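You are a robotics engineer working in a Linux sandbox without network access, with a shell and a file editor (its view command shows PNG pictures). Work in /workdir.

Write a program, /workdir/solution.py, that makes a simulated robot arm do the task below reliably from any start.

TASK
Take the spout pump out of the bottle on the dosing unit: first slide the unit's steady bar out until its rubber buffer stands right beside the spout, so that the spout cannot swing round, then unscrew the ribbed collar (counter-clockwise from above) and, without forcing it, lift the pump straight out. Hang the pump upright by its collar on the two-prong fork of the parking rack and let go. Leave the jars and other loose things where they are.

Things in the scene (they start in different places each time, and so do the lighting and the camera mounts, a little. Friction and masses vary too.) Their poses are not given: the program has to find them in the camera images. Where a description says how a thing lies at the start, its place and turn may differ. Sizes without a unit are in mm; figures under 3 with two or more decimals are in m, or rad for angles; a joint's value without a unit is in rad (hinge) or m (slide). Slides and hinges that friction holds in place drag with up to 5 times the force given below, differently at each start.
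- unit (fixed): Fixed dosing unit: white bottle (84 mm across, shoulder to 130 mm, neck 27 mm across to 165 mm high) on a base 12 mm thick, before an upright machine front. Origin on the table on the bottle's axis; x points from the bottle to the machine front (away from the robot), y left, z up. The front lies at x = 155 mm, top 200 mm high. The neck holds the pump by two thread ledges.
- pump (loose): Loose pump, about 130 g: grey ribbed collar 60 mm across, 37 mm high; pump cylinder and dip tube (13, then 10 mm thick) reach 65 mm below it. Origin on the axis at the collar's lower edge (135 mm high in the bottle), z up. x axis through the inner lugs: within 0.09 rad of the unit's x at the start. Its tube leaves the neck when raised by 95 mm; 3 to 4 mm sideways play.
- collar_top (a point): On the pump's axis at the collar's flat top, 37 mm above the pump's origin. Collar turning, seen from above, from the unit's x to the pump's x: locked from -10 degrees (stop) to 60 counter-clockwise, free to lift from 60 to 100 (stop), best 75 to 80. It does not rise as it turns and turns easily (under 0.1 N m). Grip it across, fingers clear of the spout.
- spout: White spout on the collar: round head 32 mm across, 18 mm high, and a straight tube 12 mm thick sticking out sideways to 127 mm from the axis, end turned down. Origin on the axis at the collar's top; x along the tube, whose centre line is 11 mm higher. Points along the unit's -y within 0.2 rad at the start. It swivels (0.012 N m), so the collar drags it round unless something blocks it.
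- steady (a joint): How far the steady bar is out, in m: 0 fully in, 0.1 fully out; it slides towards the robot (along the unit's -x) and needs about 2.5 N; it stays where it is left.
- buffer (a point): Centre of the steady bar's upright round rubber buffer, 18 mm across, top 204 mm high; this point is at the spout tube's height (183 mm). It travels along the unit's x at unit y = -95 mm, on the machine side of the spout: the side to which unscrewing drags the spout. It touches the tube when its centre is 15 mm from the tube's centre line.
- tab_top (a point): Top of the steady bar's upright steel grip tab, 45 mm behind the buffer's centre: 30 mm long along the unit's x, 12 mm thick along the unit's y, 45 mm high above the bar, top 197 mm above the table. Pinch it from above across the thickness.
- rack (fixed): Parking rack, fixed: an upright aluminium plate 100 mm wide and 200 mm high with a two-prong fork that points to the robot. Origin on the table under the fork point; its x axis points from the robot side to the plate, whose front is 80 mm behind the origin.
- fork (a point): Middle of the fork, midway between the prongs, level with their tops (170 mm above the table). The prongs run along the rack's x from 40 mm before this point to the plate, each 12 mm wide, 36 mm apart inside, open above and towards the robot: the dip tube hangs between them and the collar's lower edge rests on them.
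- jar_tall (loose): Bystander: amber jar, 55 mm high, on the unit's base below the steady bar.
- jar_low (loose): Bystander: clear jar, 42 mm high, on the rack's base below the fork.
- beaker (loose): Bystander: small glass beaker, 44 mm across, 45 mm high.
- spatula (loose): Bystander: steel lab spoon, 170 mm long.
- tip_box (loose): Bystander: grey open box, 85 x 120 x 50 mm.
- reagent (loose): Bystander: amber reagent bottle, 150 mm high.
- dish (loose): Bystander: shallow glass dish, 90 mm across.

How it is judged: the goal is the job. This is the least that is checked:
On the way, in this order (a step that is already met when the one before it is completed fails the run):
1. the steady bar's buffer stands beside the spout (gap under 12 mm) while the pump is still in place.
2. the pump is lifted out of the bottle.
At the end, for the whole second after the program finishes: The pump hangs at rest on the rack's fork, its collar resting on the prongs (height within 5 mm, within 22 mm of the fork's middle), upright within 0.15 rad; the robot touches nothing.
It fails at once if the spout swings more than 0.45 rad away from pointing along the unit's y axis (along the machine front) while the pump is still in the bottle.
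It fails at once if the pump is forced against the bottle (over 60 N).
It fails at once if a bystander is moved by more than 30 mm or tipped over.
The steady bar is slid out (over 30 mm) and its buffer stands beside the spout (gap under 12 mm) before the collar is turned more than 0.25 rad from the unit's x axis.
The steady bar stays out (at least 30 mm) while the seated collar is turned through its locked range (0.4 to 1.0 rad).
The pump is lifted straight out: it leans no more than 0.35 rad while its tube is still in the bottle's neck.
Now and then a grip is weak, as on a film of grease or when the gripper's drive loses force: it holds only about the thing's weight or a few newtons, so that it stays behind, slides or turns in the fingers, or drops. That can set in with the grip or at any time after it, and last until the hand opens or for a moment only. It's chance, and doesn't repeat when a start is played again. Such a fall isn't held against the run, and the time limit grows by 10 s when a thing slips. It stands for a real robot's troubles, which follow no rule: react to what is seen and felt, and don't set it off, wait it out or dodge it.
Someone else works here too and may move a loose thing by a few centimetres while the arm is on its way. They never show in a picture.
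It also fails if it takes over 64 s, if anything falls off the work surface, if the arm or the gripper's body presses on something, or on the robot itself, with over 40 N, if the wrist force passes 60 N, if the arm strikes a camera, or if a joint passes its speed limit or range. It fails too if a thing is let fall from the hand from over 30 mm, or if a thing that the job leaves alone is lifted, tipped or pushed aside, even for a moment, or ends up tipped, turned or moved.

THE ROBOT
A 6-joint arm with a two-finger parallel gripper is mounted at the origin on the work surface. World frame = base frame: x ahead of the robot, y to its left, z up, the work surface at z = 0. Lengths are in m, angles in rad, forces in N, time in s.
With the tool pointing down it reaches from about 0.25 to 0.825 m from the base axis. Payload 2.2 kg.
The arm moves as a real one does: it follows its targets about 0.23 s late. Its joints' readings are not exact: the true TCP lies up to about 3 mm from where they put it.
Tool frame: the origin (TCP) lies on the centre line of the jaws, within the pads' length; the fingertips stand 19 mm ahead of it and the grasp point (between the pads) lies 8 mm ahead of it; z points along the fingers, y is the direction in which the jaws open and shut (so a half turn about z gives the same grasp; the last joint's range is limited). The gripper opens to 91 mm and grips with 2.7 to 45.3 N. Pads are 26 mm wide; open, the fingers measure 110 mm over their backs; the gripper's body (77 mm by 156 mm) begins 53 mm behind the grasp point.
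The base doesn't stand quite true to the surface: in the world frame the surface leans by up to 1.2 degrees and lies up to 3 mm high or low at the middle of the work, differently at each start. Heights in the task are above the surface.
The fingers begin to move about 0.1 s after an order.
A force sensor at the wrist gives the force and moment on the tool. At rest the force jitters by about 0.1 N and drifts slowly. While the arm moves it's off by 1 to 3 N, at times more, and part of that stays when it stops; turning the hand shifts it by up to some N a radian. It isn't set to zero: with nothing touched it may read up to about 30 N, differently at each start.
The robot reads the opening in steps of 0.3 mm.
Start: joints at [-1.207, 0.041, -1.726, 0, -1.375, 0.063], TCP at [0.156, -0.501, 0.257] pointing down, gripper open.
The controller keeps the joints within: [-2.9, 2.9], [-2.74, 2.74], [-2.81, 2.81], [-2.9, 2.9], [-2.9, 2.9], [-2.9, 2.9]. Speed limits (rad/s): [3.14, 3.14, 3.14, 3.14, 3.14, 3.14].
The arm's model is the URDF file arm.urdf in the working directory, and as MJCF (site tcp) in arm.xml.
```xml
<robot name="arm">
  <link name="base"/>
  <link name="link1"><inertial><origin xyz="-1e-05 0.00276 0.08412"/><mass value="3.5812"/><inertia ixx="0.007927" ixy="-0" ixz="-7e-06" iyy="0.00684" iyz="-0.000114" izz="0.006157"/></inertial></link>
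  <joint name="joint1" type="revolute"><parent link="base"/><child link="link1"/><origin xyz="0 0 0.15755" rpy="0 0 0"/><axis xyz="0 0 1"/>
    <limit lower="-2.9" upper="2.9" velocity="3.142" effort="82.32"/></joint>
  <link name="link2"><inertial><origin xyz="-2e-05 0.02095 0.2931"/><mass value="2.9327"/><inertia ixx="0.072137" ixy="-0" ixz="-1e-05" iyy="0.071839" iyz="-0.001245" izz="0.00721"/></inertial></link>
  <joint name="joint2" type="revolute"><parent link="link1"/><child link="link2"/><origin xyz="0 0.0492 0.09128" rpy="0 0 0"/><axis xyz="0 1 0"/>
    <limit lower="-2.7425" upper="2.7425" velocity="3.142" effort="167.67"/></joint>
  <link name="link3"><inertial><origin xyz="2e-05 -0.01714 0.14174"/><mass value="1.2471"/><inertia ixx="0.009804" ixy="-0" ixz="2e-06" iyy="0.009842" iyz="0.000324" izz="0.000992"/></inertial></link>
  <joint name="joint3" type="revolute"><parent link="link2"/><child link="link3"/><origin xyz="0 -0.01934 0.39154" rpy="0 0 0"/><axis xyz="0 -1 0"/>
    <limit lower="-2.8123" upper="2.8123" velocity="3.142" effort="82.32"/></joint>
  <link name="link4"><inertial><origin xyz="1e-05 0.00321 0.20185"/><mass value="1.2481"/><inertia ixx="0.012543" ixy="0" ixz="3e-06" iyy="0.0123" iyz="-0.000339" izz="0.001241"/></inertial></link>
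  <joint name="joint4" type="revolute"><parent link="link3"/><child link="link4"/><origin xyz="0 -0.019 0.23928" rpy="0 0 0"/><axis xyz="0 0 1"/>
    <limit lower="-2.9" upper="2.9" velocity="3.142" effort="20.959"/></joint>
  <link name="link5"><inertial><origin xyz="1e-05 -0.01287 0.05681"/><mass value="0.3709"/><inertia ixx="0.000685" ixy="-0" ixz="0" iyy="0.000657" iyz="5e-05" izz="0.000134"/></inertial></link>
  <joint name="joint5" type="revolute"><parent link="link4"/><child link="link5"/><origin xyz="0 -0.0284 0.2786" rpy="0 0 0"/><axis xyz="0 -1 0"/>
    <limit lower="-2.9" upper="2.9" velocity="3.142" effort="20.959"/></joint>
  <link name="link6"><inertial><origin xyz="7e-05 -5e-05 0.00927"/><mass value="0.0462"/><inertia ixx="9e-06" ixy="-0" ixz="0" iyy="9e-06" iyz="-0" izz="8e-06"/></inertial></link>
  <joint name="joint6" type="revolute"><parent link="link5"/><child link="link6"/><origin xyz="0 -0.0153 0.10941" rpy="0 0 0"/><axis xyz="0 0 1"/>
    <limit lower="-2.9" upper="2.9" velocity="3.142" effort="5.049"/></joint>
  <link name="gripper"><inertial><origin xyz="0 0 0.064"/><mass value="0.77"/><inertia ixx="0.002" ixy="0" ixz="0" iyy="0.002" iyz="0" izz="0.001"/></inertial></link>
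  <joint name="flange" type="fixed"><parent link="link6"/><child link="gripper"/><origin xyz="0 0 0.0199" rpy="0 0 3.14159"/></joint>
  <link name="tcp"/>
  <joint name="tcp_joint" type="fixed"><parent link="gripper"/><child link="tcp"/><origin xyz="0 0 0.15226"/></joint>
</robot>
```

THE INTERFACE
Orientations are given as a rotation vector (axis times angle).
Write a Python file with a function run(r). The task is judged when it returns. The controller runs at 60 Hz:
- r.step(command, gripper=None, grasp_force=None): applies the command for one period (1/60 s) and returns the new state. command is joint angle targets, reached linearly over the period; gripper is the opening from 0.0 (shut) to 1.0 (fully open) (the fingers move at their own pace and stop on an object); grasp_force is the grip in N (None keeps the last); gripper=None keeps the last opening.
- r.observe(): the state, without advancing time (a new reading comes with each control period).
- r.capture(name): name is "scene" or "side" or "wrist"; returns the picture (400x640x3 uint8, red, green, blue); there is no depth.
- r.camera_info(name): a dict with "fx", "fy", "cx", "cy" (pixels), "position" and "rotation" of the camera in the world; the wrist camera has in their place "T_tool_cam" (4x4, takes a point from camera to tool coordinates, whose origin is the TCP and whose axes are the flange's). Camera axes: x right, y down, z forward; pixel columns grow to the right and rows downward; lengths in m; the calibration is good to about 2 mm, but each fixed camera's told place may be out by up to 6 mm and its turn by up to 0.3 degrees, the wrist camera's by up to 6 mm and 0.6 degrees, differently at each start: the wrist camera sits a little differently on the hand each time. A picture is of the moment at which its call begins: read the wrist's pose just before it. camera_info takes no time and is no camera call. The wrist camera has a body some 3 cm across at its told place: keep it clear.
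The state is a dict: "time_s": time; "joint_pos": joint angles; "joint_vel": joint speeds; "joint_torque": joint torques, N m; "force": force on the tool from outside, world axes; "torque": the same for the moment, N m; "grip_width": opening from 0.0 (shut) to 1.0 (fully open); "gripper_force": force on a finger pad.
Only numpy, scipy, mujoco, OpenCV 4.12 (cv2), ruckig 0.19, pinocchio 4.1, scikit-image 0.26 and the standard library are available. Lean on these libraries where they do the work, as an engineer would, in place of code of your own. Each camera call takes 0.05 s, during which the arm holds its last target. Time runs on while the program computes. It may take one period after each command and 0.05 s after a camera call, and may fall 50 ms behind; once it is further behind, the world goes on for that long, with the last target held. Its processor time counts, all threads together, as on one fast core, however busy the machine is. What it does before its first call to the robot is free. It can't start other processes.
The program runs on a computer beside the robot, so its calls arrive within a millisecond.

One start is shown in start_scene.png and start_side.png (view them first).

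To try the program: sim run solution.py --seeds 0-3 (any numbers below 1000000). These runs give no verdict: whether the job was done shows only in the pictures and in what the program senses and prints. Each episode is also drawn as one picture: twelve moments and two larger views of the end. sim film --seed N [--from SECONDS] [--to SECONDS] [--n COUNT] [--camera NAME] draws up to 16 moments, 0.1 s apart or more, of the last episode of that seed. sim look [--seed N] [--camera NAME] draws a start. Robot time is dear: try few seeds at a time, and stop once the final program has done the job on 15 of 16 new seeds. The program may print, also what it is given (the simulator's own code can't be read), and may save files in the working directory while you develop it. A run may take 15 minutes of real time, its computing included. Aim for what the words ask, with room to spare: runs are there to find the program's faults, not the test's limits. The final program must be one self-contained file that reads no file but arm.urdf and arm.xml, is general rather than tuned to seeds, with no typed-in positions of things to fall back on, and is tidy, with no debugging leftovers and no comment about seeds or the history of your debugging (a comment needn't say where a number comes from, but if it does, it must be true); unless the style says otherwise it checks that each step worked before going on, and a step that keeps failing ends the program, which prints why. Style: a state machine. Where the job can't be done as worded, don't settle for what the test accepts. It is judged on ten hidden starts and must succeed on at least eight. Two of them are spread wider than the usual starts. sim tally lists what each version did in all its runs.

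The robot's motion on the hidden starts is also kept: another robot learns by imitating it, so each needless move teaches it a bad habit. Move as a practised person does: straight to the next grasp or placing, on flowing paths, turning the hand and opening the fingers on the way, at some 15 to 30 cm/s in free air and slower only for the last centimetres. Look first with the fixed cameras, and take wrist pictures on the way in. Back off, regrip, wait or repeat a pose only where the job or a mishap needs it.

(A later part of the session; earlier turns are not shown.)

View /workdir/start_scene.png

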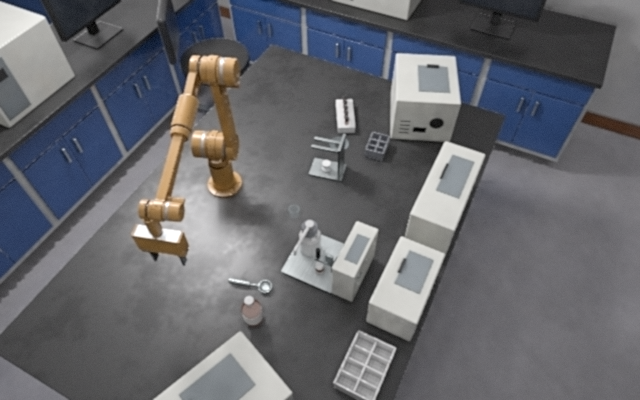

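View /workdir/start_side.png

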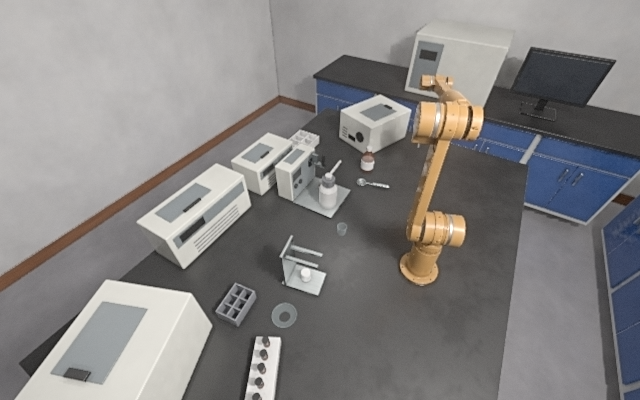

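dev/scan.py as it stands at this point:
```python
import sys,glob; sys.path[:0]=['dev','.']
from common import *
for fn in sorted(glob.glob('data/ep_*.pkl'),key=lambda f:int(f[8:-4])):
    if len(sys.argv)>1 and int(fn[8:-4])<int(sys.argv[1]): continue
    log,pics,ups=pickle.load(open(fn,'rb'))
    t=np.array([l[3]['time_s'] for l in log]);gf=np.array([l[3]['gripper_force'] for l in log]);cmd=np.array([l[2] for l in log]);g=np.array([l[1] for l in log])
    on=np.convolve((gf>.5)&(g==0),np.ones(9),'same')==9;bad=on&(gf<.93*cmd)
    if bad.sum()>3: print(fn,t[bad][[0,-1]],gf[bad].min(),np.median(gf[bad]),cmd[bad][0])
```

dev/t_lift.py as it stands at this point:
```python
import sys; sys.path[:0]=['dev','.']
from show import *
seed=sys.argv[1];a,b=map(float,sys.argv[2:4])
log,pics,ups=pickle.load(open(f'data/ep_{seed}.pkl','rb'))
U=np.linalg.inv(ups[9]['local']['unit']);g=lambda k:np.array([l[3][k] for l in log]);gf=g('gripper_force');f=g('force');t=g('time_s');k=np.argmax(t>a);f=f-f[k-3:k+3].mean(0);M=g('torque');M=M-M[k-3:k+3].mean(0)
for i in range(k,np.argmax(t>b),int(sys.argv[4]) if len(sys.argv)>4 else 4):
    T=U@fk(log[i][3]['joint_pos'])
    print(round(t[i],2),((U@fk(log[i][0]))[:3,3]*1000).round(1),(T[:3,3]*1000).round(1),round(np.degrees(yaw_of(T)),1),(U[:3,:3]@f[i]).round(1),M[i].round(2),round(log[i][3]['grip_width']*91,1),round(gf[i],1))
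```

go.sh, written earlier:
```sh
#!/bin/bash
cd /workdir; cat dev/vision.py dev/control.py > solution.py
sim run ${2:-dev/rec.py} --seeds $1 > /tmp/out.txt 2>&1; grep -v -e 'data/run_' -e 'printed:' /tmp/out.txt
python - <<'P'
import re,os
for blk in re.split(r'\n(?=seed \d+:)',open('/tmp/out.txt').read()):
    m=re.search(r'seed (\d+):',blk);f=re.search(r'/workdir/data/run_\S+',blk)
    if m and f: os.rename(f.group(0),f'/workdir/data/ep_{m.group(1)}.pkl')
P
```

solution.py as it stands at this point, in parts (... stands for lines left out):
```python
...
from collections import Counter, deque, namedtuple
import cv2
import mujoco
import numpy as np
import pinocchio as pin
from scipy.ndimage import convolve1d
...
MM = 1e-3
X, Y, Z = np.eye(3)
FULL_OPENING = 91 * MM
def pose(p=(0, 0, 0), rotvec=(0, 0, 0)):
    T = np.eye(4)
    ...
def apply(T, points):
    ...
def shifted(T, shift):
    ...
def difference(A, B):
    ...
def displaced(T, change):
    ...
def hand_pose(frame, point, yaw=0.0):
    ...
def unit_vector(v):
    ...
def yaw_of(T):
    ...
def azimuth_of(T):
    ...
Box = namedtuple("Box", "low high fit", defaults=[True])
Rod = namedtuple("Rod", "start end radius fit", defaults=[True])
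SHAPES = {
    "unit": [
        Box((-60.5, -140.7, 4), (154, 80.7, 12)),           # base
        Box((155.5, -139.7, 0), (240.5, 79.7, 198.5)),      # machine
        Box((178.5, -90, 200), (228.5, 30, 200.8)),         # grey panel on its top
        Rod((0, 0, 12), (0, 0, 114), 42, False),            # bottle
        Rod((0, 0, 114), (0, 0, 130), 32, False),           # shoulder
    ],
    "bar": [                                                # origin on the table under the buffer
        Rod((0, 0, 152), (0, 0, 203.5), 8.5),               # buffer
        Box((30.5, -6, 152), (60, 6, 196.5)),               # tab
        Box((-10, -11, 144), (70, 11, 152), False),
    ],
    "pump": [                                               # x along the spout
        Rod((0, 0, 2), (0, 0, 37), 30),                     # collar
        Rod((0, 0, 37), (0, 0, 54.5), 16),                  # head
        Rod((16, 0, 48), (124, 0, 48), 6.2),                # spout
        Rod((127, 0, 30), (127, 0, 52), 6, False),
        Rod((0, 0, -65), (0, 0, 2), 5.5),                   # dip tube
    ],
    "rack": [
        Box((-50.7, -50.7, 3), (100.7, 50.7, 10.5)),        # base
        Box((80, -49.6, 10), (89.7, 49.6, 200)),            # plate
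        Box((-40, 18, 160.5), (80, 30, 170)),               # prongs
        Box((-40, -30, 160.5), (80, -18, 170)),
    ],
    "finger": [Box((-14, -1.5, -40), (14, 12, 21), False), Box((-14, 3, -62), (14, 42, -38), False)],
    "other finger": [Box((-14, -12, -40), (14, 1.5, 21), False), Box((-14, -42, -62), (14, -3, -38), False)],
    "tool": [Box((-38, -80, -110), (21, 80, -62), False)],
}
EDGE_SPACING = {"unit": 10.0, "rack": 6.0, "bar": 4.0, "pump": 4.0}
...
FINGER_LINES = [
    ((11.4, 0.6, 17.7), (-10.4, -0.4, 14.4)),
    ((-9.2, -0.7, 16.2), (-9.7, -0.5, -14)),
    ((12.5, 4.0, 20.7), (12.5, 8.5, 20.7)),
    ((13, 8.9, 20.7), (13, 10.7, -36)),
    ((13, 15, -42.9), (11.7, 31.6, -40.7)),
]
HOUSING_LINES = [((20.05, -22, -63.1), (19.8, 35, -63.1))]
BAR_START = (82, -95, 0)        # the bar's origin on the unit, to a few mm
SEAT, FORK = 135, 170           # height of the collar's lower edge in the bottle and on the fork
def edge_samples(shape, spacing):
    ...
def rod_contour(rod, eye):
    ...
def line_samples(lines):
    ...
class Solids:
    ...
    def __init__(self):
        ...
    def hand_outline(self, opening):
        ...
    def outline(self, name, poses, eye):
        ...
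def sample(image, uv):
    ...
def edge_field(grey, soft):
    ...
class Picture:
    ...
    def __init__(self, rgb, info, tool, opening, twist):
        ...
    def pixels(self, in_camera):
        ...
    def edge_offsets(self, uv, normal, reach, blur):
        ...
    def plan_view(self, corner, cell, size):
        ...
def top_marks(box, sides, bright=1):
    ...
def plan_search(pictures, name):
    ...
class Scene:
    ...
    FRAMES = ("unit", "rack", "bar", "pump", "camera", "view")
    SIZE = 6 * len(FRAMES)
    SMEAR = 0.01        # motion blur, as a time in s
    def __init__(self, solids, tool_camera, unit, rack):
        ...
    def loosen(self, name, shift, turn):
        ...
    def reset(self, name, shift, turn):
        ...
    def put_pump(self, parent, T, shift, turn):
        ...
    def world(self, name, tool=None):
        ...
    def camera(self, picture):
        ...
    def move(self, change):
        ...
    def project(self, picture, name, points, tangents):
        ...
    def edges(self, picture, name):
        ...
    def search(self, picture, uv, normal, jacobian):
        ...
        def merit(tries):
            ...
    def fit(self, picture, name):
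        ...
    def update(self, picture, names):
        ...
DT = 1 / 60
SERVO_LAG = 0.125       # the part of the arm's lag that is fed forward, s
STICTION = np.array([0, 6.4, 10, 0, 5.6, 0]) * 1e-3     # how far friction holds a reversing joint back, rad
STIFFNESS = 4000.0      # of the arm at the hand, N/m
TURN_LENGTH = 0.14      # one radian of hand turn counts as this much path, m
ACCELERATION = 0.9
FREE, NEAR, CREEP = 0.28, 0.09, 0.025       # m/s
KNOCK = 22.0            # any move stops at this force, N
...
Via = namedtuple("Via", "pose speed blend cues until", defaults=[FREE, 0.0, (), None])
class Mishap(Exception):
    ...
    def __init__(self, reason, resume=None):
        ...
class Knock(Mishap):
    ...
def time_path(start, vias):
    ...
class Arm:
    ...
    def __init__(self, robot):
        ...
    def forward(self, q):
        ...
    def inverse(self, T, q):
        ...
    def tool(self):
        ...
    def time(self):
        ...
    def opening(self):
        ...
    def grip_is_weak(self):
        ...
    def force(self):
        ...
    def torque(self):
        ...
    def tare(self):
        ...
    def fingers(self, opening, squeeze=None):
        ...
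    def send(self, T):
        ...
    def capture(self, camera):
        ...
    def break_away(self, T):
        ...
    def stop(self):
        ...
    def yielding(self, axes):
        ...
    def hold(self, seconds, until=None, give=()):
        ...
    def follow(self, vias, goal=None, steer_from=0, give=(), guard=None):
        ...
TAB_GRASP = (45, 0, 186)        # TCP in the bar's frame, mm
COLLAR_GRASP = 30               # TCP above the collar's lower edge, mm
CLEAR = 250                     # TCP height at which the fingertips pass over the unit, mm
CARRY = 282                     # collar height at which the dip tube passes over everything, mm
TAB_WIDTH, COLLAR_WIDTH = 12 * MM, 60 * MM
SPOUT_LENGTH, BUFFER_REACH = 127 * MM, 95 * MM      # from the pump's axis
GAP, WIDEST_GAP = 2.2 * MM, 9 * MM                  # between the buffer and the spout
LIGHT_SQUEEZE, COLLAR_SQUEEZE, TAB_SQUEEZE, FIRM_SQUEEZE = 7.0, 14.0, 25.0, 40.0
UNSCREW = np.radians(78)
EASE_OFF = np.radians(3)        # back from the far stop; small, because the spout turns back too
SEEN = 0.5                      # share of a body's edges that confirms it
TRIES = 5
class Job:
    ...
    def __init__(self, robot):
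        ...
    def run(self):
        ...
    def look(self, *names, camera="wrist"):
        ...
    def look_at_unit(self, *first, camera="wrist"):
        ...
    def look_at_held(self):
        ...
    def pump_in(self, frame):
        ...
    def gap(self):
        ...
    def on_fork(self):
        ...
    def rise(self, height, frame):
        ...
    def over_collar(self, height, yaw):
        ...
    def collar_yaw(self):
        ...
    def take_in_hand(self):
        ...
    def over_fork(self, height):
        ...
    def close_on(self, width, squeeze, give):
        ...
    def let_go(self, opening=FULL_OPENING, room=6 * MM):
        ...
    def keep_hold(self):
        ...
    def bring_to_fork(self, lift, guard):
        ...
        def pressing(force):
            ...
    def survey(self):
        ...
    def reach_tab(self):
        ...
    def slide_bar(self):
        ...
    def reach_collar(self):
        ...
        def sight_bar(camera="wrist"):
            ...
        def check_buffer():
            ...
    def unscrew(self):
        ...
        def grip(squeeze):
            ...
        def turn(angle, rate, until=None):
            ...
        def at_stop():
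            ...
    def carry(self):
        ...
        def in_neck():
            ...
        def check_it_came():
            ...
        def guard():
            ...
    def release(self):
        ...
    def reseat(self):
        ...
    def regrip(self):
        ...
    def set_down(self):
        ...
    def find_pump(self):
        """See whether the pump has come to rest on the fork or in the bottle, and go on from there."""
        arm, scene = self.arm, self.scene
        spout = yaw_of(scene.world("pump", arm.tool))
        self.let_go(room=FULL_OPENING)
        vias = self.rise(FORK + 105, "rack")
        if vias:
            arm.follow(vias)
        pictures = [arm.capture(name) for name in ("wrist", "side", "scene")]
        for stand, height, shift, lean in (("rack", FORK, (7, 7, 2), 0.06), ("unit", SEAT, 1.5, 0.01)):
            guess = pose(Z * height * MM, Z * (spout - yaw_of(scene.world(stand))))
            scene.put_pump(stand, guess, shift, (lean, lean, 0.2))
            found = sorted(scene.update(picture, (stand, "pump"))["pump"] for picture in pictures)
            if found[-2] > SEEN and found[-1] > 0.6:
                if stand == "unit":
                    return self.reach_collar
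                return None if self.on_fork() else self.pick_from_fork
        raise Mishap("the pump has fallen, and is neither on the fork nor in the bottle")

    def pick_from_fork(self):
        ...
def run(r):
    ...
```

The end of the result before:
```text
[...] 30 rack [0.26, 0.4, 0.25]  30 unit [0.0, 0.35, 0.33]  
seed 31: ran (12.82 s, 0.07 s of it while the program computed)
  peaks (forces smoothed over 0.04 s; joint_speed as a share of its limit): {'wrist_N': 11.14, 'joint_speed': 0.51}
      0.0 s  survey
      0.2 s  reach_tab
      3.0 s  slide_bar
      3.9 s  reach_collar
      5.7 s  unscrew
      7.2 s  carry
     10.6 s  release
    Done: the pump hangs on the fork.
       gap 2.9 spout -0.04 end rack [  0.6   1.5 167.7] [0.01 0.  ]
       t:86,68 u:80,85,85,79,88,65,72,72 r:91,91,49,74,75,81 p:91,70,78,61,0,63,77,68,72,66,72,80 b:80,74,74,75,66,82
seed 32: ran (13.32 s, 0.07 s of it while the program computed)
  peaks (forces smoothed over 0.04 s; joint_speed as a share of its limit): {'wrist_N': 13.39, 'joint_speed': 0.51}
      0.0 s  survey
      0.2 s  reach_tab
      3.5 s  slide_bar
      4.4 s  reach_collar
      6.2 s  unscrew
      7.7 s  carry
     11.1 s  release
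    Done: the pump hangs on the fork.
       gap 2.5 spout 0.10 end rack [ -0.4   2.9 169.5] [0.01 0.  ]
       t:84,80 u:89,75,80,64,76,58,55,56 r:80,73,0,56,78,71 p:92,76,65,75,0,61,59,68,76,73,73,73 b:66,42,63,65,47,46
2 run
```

```bash
cd /workdir; python - <<'E'
s=open('solution.py').read()
s=s.replace('''            found = sorted(scene.update(picture, (stand, "pump"))["pump"] for picture in pictures)
            if found[-2] > SEEN and found[-1] > 0.6:
''','''            found = [scene.update(picture, (stand, "pump"))["pump"] for picture in pictures]
            if sum(found) > 0.55 * max(np.count_nonzero(found), 1):
''')
open('solution.py','w').write(s)
E
F='survey|drawn|  (reach_tab|slide_bar)$|1 run'
t(){ echo "== $1"; echo $1 > dev/mode.txt; dev/go.sh $2 dev/inject.py | grep -vE "$F"; }
t "carry 0 9" 33; t "turn 0.6 1.2" 34; t "carry 0.72 1.0" 35; t "carry 0.95 1.25" 36; t "low 205" 37; t "over 0.3 0.1 60.5" 38; t askew 39
```

```text
== carry 0 9
seed 33: ran (22.17 s, 0.07 s of it while the program computed)
  peaks (forces smoothed over 0.04 s; joint_speed as a share of its limit): {'wrist_N': 12.14, 'joint_speed': 0.57}
      4.2 s  reach_collar
      5.9 s  unscrew
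      7.4 s  carry
      8.1 s  carry failed: the pump slides in the fingers
      8.1 s  reseat
      8.3 s  regrip
     10.1 s  unscrew
     13.4 s  unscrew failed: no firm hold on the collar
     13.4 s  regrip
     15.0 s  unscrew
     16.4 s  carry
     19.9 s  release
    Done: the pump hangs on the fork.
       gap -2.3 spout -0.08 end rack [  0.6   1.3 168.3] [0. 0.]
       t:80,82 u:80,83,80,65,82,70,70,73,83,80 r:82,92,0,0,81,76,80 p:92,75,71,51,0,52,58,79,58,66,44,71,73,72,76 b:70,85,67,76,71,73,0,0
== turn 0.6 1.2
seed 34: ran (20.03 s, 0.08 s of it while the program computed)
  peaks (forces smoothed over 0.04 s; joint_speed as a share of its limit): {'wrist_N': 24.34, 'joint_speed': 0.57}
      5.4 s  reach_collar
      7.2 s  unscrew
      8.7 s  carry
      9.1 s  carry failed: the pump does not come out freely
      9.1 s  reseat
      9.1 s  regrip
     10.7 s  unscrew
     13.6 s  carry
     17.8 s  release
    Done: the pump hangs on the fork.
       gap -1.4 spout 0.03 end rack [  0.7  -0.1 166.7] [ 0.01 -0.02]
       t:62,65 u:90,86,81,81,90,49,67,73,94 r:85,85,0,94,85,78 p:77,66,77,87,0,81,76,70,56,67,62,64,70 b:74,79,64,81,62,63,0
== carry 0.72 1.0
seed 35: ran (18.68 s, 0.08 s of it while the program computed)
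  peaks (forces smoothed over 0.04 s; joint_speed as a share of its limit): {'wrist_N': 11.1, 'joint_speed': 0.61}
      4.3 s  reach_collar
      6.1 s  unscrew
      7.7 s  carry
      8.9 s  carry failed: the pump has dropped
      8.9 s  find_pump
      9.7 s  reach_collar
     11.2 s  unscrew
     13.0 s  carry
     16.4 s  release
    Done: the pump hangs on the fork.
       gap -12.4 spout 0.21 end rack [  0.1   1.9 169.6] [ 0.   -0.01]
       t:95,87 u:83,85,84,67,79,60,62,77,70,84,84,86,86,76 r:82,88,47,54,85,84,0,72,78,69 p:93,64,69,55,0,58,72,74,69,0,39,31,58,81,63,60,59,60,75,64,60,67 b:78,82,78,71,74,83,53,0,0
== carry 0.95 1.25
seed 36: ran (22.73 s, 0.07 s of it while the program computed)
  peaks (forces smoothed over 0.04 s; joint_speed as a share of its limit): {'wrist_N': 13.08, 'joint_speed': 0.63}
      4.9 s  reach_collar
      6.8 s  unscrew
      8.3 s  carry
      9.8 s  carry failed: the pump has dropped
      9.8 s  find_pump
     10.6 s  reach_collar
     11.2 s  reach_collar failed: the buffer is 10 mm short of the spout
     13.8 s  reach_collar
     15.6 s  unscrew
     17.2 s  carry
     20.5 s  release
    Done: the pump hangs on the fork.
       gap 6.0 spout 0.05 end rack [  1.4  -1.  168.7] [-0.01  0.  ]
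       t:93,72 u:90,75,78,72,85,54,73,75,91,87,76,90,91,80,67,53,68,77 r:84,87,0,62,79,84,0,82,79,77 p:90,78,79,81,0,73,86,70,70,0,25,40,73,89,79,69,76,72,88,81,84,74,64,58,70,73 b:60,73,57,59,69,74,65,82,67,57,55,62,72
== low 205
seed 37: ran (13.23 s, 0.08 s of it while the program computed)
  peaks (forces smoothed over 0.04 s; joint_speed as a share of its limit): {'wrist_N': 15.83, 'joint_speed': 0.51}
      4.0 s  reach_collar
      5.8 s  unscrew
      7.3 s  carry
     11.0 s  release
    Done: the pump hangs on the fork.
       gap 3.1 spout -0.13 end rack [ -0.8   1.8 169.2] [0.01 0.  ]
       t:92,75 u:79,81,84,78,83,77,78,62 r:85,65,0,84,91,81 p:89,75,71,60,0,82,74,74,70,62,65,78 b:78,72,77,63,59,90
== over 0.3 0.1 60.5
seed 38: ran (12.17 s, 0.14 s of it while the program computed)
  peaks (forces smoothed over 0.04 s; joint_speed as a share of its limit): {'wrist_N': 11.34, 'joint_speed': 0.51}
      4.7 s  reach_collar
      6.5 s  unscrew
      8.0 s  carry
     10.1 s  carry failed: the pump has dropped
     10.1 s  find_pump
     10.8 s  find_pump failed: the pump has fallen, and is neither on the fork nor in the bottle
    Giving up in find_pump: the pump has fallen, and is neither on the fork nor in the bottle.
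       gap 3.0 spout 0.08 end unit [  0.2  -0.3 135.3] [0. 0.]
       t:60,73 u:77,88,85,77,88,56,73,79,83,77,87 r:85,89,0,77,88,85 p:86,76,77,86,0,80,77,74,63,38,34,26,10,40,0 b:74,83,59,69,58,51
== askew
seed 39: ran (18.27 s, 0.08 s of it while the program computed)
  peaks (forces smoothed over 0.04 s; joint_speed as a share of its limit): {'wrist_N': 13.56, 'joint_speed': 0.53}
      4.5 s  reach_collar
      6.2 s  unscrew
      7.7 s  carry
     10.7 s  release
     11.7 s  release failed: the pump is not seen to hang properly
     11.7 s  find_pump
     11.9 s  pick_from_fork
     13.7 s  set_down
     16.0 s  release
    Done: the pump hangs on the fork.
       gap 4.1 spout -0.12 end rack [  0.   1. 167.] [ 0.   -0.02]
       t:81,88 u:82,76,87,72,89,70,80,70 r:76,78,63,78,77,68,70,74,76,68,74,75,74 p:89,79,67,89,0,85,81,76,66,68,65,72,70,68,77,64,34,50,59,82 b:73,79,72,69,62,73
```

```bash
cd /workdir; python dev/scan.py 31; python dev/t_lift.py 33 10.1 16.5 7 | cut -c1-6,26-; python dev/show.py 35 9 | tail -16 | cut -c1-100,160-
```

View /tmp/a.png

```text
data/ep_33.pkl [12.9167 13.3   ] 10.11206052848138 10.119231838616543 14.0
10.12  [  3.8   0.3 173.7] 47.5 [-0.2 -0.1  0.2] [-0.  0. -0.] 91.1 0.0
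10.23  [  3.1  -0.  171.3] 46.8 [ 0.1  0.2 -0.5] [-0.01 -0.    0.  ] 90.5 0.0
10.35  [  1.6   0.2 168.3] 46.7 [-0.   0.2 -0.5] [0.   0.01 0.01] 80.7 0.0
10.47  [  0.9   0.5 166.6] 46.8 [ 0.2  0.  -0.5] [-0.01 -0.01  0.01] 68.2 0.0
10.58  [  0.7   0.6 166. ] 46.8 [-0.2  0.4  2.2] [ 0.12  0.04 -0.02] 60.3 7.0
10.7 [[  0.7   0.6 166. ] 46.8 [0.  0.4 2.2] [ 0.08  0.06 -0.02] 60.3 7.0
10.82  [  0.5   0.6 165.3] 47.6 [ 0.2 -0.1  0.4] [-0.02 -0.02 -0.01] 59.3 7.0
10.93  [  0.3   0.6 164.9] 51.2 [0.2 0.7 0.5] [ 0.1  -0.04 -0.01] 59.3 7.0
11.05  [  0.3   0.6 164.8] 56.3 [ 0.4  1.3 -0.2] [ 0.1  -0.03 -0.01] 59.3 7.0
11.17  [  0.2   0.6 164.8] 61.5 [-0.2  0.7 -0.2] [ 0.1  -0.02 -0.01] 59.7 7.0
11.28  [  0.2   0.6 164.8] 66.9 [ 0.3  0.2 -0.4] [ 0.11 -0.   -0.01] 59.7 7.0
11.4 [[  0.2   0.6 164.8] 72.2 [0.4 0.7 0.5] [ 0.12  0.01 -0.02] 59.7 7.0
11.52  [  0.2   0.6 164.7] 77.6 [0.3 1.  0.1] [ 0.13  0.   -0.02] 59.7 7.0
11.63  [  0.2   0.6 164.7] 82.9 [0.1 0.5 0.2] [ 0.13  0.01 -0.01] 59.7 7.0
11.75  [  0.    0.6 164.6] 88.3 [-1.3 -0.2  0.2] [ 0.03  0.28 -0.05] 59.7 7.0
11.87  [ -0.1   0.7 164.5] 93.6 [-0.5 -0.5 -0.2] [ 0.06  0.14 -0.07] 60.0 7.0
11.98  [ -0.    0.7 164.5] 99.0 [-0.1  0.  -0.1] [ 0.06  0.02 -0.04] 60.3 7.0
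12.1 [[ -0.1   0.7 164.5] 104.3 [-1.1  0.1 -0.4] [ 0.04  0.22 -0.02] 60.7 7.0
12.22  [ -0.    0.7 164.5] 109.7 [ 0.3  0.1 -0. ] [0.07 0.02 0.  ] 60.3 7.0
12.33  [ -0.    0.7 164.5] 115.0 [ 0.4 -0.4 -0.1] [ 0.08  0.02 -0.01] 59.3 7.0
12.45  [ -0.1   0.6 164.5] 120.3 [-0.4 -0.7 -0.1] [-0.03  0.29 -0.04] 59.3 7.0
12.57  [ -0.1   0.4 164.5] 123.6 [-0.8 -0.8  0.1] [-0.07  0.35 -0.04] 59.7 7.0
12.68  [ -0.2   0.4 164.5] 124.5 [-1.4 -0.8 -0.2] [-0.11  0.4  -0.04] 59.7 7.0
12.8 [[ -0.1   0.5 164.5] 123.8 [-0.2 -0.2 -0.1] [-0.01  0.17 -0.02] 59.7 7.0
12.92  [ -0.1   0.5 164.5] 122.3 [0.3 0.1 0.2] [ 0.03  0.08 -0.02] 59.7 10.1
13.03  [ -0.1   0.5 164.5] 121.9 [0.2 0.1 0.1] [ 0.02  0.07 -0.  ] 59.7 10.1
13.15  [ -0.1   0.5 164.5] 121.8 [ 0.5  0.4 -0. ] [ 0.03  0.06 -0.02] 59.3 10.1
13.27  [ -0.1   0.5 164.5] 121.8 [ 0.2  0.1 -0.2] [ 0.04  0.06 -0.01] 59.3 10.1
13.38  [ -0.1   0.5 164.5] 121.8 [ 0.3  0.1 -0.1] [ 0.03  0.06 -0.01] 59.3 10.1
13.5 [[ -0.    0.5 164.5] 121.8 [0.7 0.2 0. ] [ 0.08 -0.    0.01] 60.7 0.0
13.62  [ -0.1   0.5 164.5] 121.8 [ 0.3  0.4 -0.2] [ 0.08 -0.01  0.  ] 71.5 0.0
13.73  [ -0.1   0.5 164.5] 121.8 [ 0.3  0.2 -0.2] [ 0.09  0.   -0.01] 84.3 0.0
13.9 [[ -0.1   0.5 164.5] 121.8 [0.9 0.4 0. ] [0.08 0.01 0.  ] 90.8 0.0
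14.02  [ -0.1   0.5 164.5] 121.4 [ 0.6  0.1 -0.3] [0.08 0.   0.01] 91.1 0.0
14.13  [ -0.1   0.5 164.5] 118.2 [0.3 0.4 0. ] [ 0.08 -0.01  0.01] 91.1 0.0
14.25  [ -0.1   0.5 164.5] 110.6 [0.8 0.2 0. ] [ 0.07 -0.01  0.01] 91.1 0.0
14.37  [ -0.1   0.5 164.5] 99.7 [ 0.8  0.1 -0.1] [ 0.06 -0.02  0.  ] 91.1 0.0
14.48  [ -0.1   0.5 164.5] 87.9 [ 0.2 -0.1 -0.1] [ 0.04 -0.02  0.01] 91.1 0.0
14.6 [[ -0.1   0.5 164.5] 76.0 [ 0.4 -0.1 -0.6] [ 0.03 -0.02  0.01] 91.1 0.0
14.72  [ -0.1   0.5 164.5] 64.2 [ 0.4  0.8 -0.6] [ 0.02 -0.02  0.01] 91.1 0.0
14.83  [ -0.1   0.5 164.5] 54.4 [-0.   0.3  0.1] [ 0.   -0.01 -0.01] 91.1 0.0
14.95  [ -0.1   0.5 164.6] 48.8 [ 0.7 -0.1  0.3] [ 0.01 -0.    0.  ] 91.1 0.0
15.07  [ -0.1   0.5 164.5] 47.2 [ 0.3  0.2 -0.1] [-0.   -0.01  0.01] 91.1 0.0
15.18  [ -0.2   0.5 163.9] 46.9 [-0.1  0.   0. ] [-0.    0.    0.01] 85.9 0.0
15.3 [[  0.    0.5 163.9] 46.8 [-0.4  0.1  0.2] [-0.    0.    0.01] 73.8 0.0
15.42  [  1.    0.2 164.8] 46.8 [ 0.4  0.  -0.1] [-0.16 -0.12  0.01] 60.7 1.1
15.53  [  1.   -0.1 164.9] 46.8 [ 0.2  0.3 -1.1] [ 0.05 -0.    0.  ] 59.7 7.0
15.65  [  1.   -0.5 165. ] 47.0 [ 0.1  0.3 -0.9] [ 0.07  0.02 -0.01] 59.7 7.0
15.77  [  1.1  -0.7 165.1] 49.9 [-0.9  0.4 -0.4] [ 0.15  0.09 -0.05] 59.3 7.0
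15.88  [  1.2  -0.7 165.2] 54.7 [ 0.6 -0.7 -0.3] [-0.13 -0.12 -0.11] 59.7 7.0
16.0 [[  1.2  -0.9 165.2] 59.9 [ 1.2 -0.9 -0.4] [-0.23 -0.24 -0.1 ] 60.3 7.0
16.12  [  1.2  -0.9 165.3] 64.8 [-0.6 -0.1 -0.2] [-0.01  0.07 -0.45] 60.7 7.0
16.23  [  1.3  -0.9 165.3] 64.5 [-0.3 -1.   0.1] [-0.05  0.03 -0.11] 60.7 7.0
16.35  [  1.3  -0.9 165.3] 61.5 [-0.2 -0.6 -0.2] [-0.03  0.02  0.  ] 60.7 7.0
16.47  [  1.3  -0.9 165.3] 59.9 [-0.3 -0.3 -0.3] [-0.04  0.02  0.01] 60.3 14.0
5.15 wrist {'unit': 0.63, 'pump': 0.72, 'bar': 0.74} U [ 452.4 -113.8   -2. ] 0.185 R [574.7 199.4    0.1]
5.58 wrist {'unit': 0.77, 'pump': 0.75, 'bar': 0.84} U [ 452.9 -113.5   -1.7] 0.184 R [574.9 199.7    0.1]
8.25 wrist {'pump': 0.7, 'rack': 0.47} U [ 452.9 -113.5   -1.7] 0.184 R [574.6 199.9   0.9] bar 22.3
9.53 wrist {'rack': 0.54, 'pump': 0.0} U [ 453.1 -113.7   -1.7] 0.185 R [574.6 200.3   0. ] bar 22.3
9.58 side {'rack': 0.85, 'pump': 0.4} U [ 453.1 -113.7   -1.7] 0.185 R [574.6 200.3  -0. ] bar 22.3 
9.63 scene {'rack': 0.85, 'pump': 0.32} U [ 453.  -113.7   -1.7] 0.184 R [574.7 200.2  -0.1] bar 22.
9.53 wrist {'unit': 0.7, 'pump': 0.59} U [ 453.  -113.9   -1.6] 0.187 R [574.7 200.5   0. ] bar 22.3
9.58 side {'unit': 0.85, 'pump': 0.81} U [ 452.9 -114.    -1.6] 0.187 R [574.7 200.5   0. ] bar 22.3
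9.63 scene {'unit': 0.85, 'pump': 0.63} U [ 452.8 -114.    -1.6] 0.187 R [574.7 200.4   0. ] bar 22.
9.93 wrist {'unit': 0.87, 'pump': 0.6, 'bar': 0.53} U [ 452.2 -114.4   -1.2] 0.188 R [574.9 200.4    0.1]
10.2 wrist {'unit': 0.87, 'pump': 0.6, 'bar': 0.0} U [ 452.2 -114.6   -1.2] 0.188 R [574.9 200.5   0]
10.62 wrist {'unit': 0.76, 'pump': 0.6, 'bar': 0.0} U [ 452.5 -114.5   -1.1] 0.188 R [574.9 200.5    0. ]
13.62 wrist {'pump': 0.75, 'rack': 0.0} U [ 452.5 -114.5   -1.1] 0.188 R [574.9 200.5   0.2] bar 23.
15.17 wrist {'pump': 0.64, 'rack': 0.73} U [ 452.4 -114.6   -1.1] 0.188 R [575.6 198.4   0.8] bar 23
15.48 wrist {'pump': 0.61, 'rack': 0.78} U [ 452.4 -114.5   -1.1] 0.188 R [575.6 197.5   1.4] bar 23
17.33 wrist {'rack': 0.7, 'pump': 0.67} U [ 452.5 -114.6   -1.1] 0.188 R [575.6 196.9   2.1] bar 23.
```

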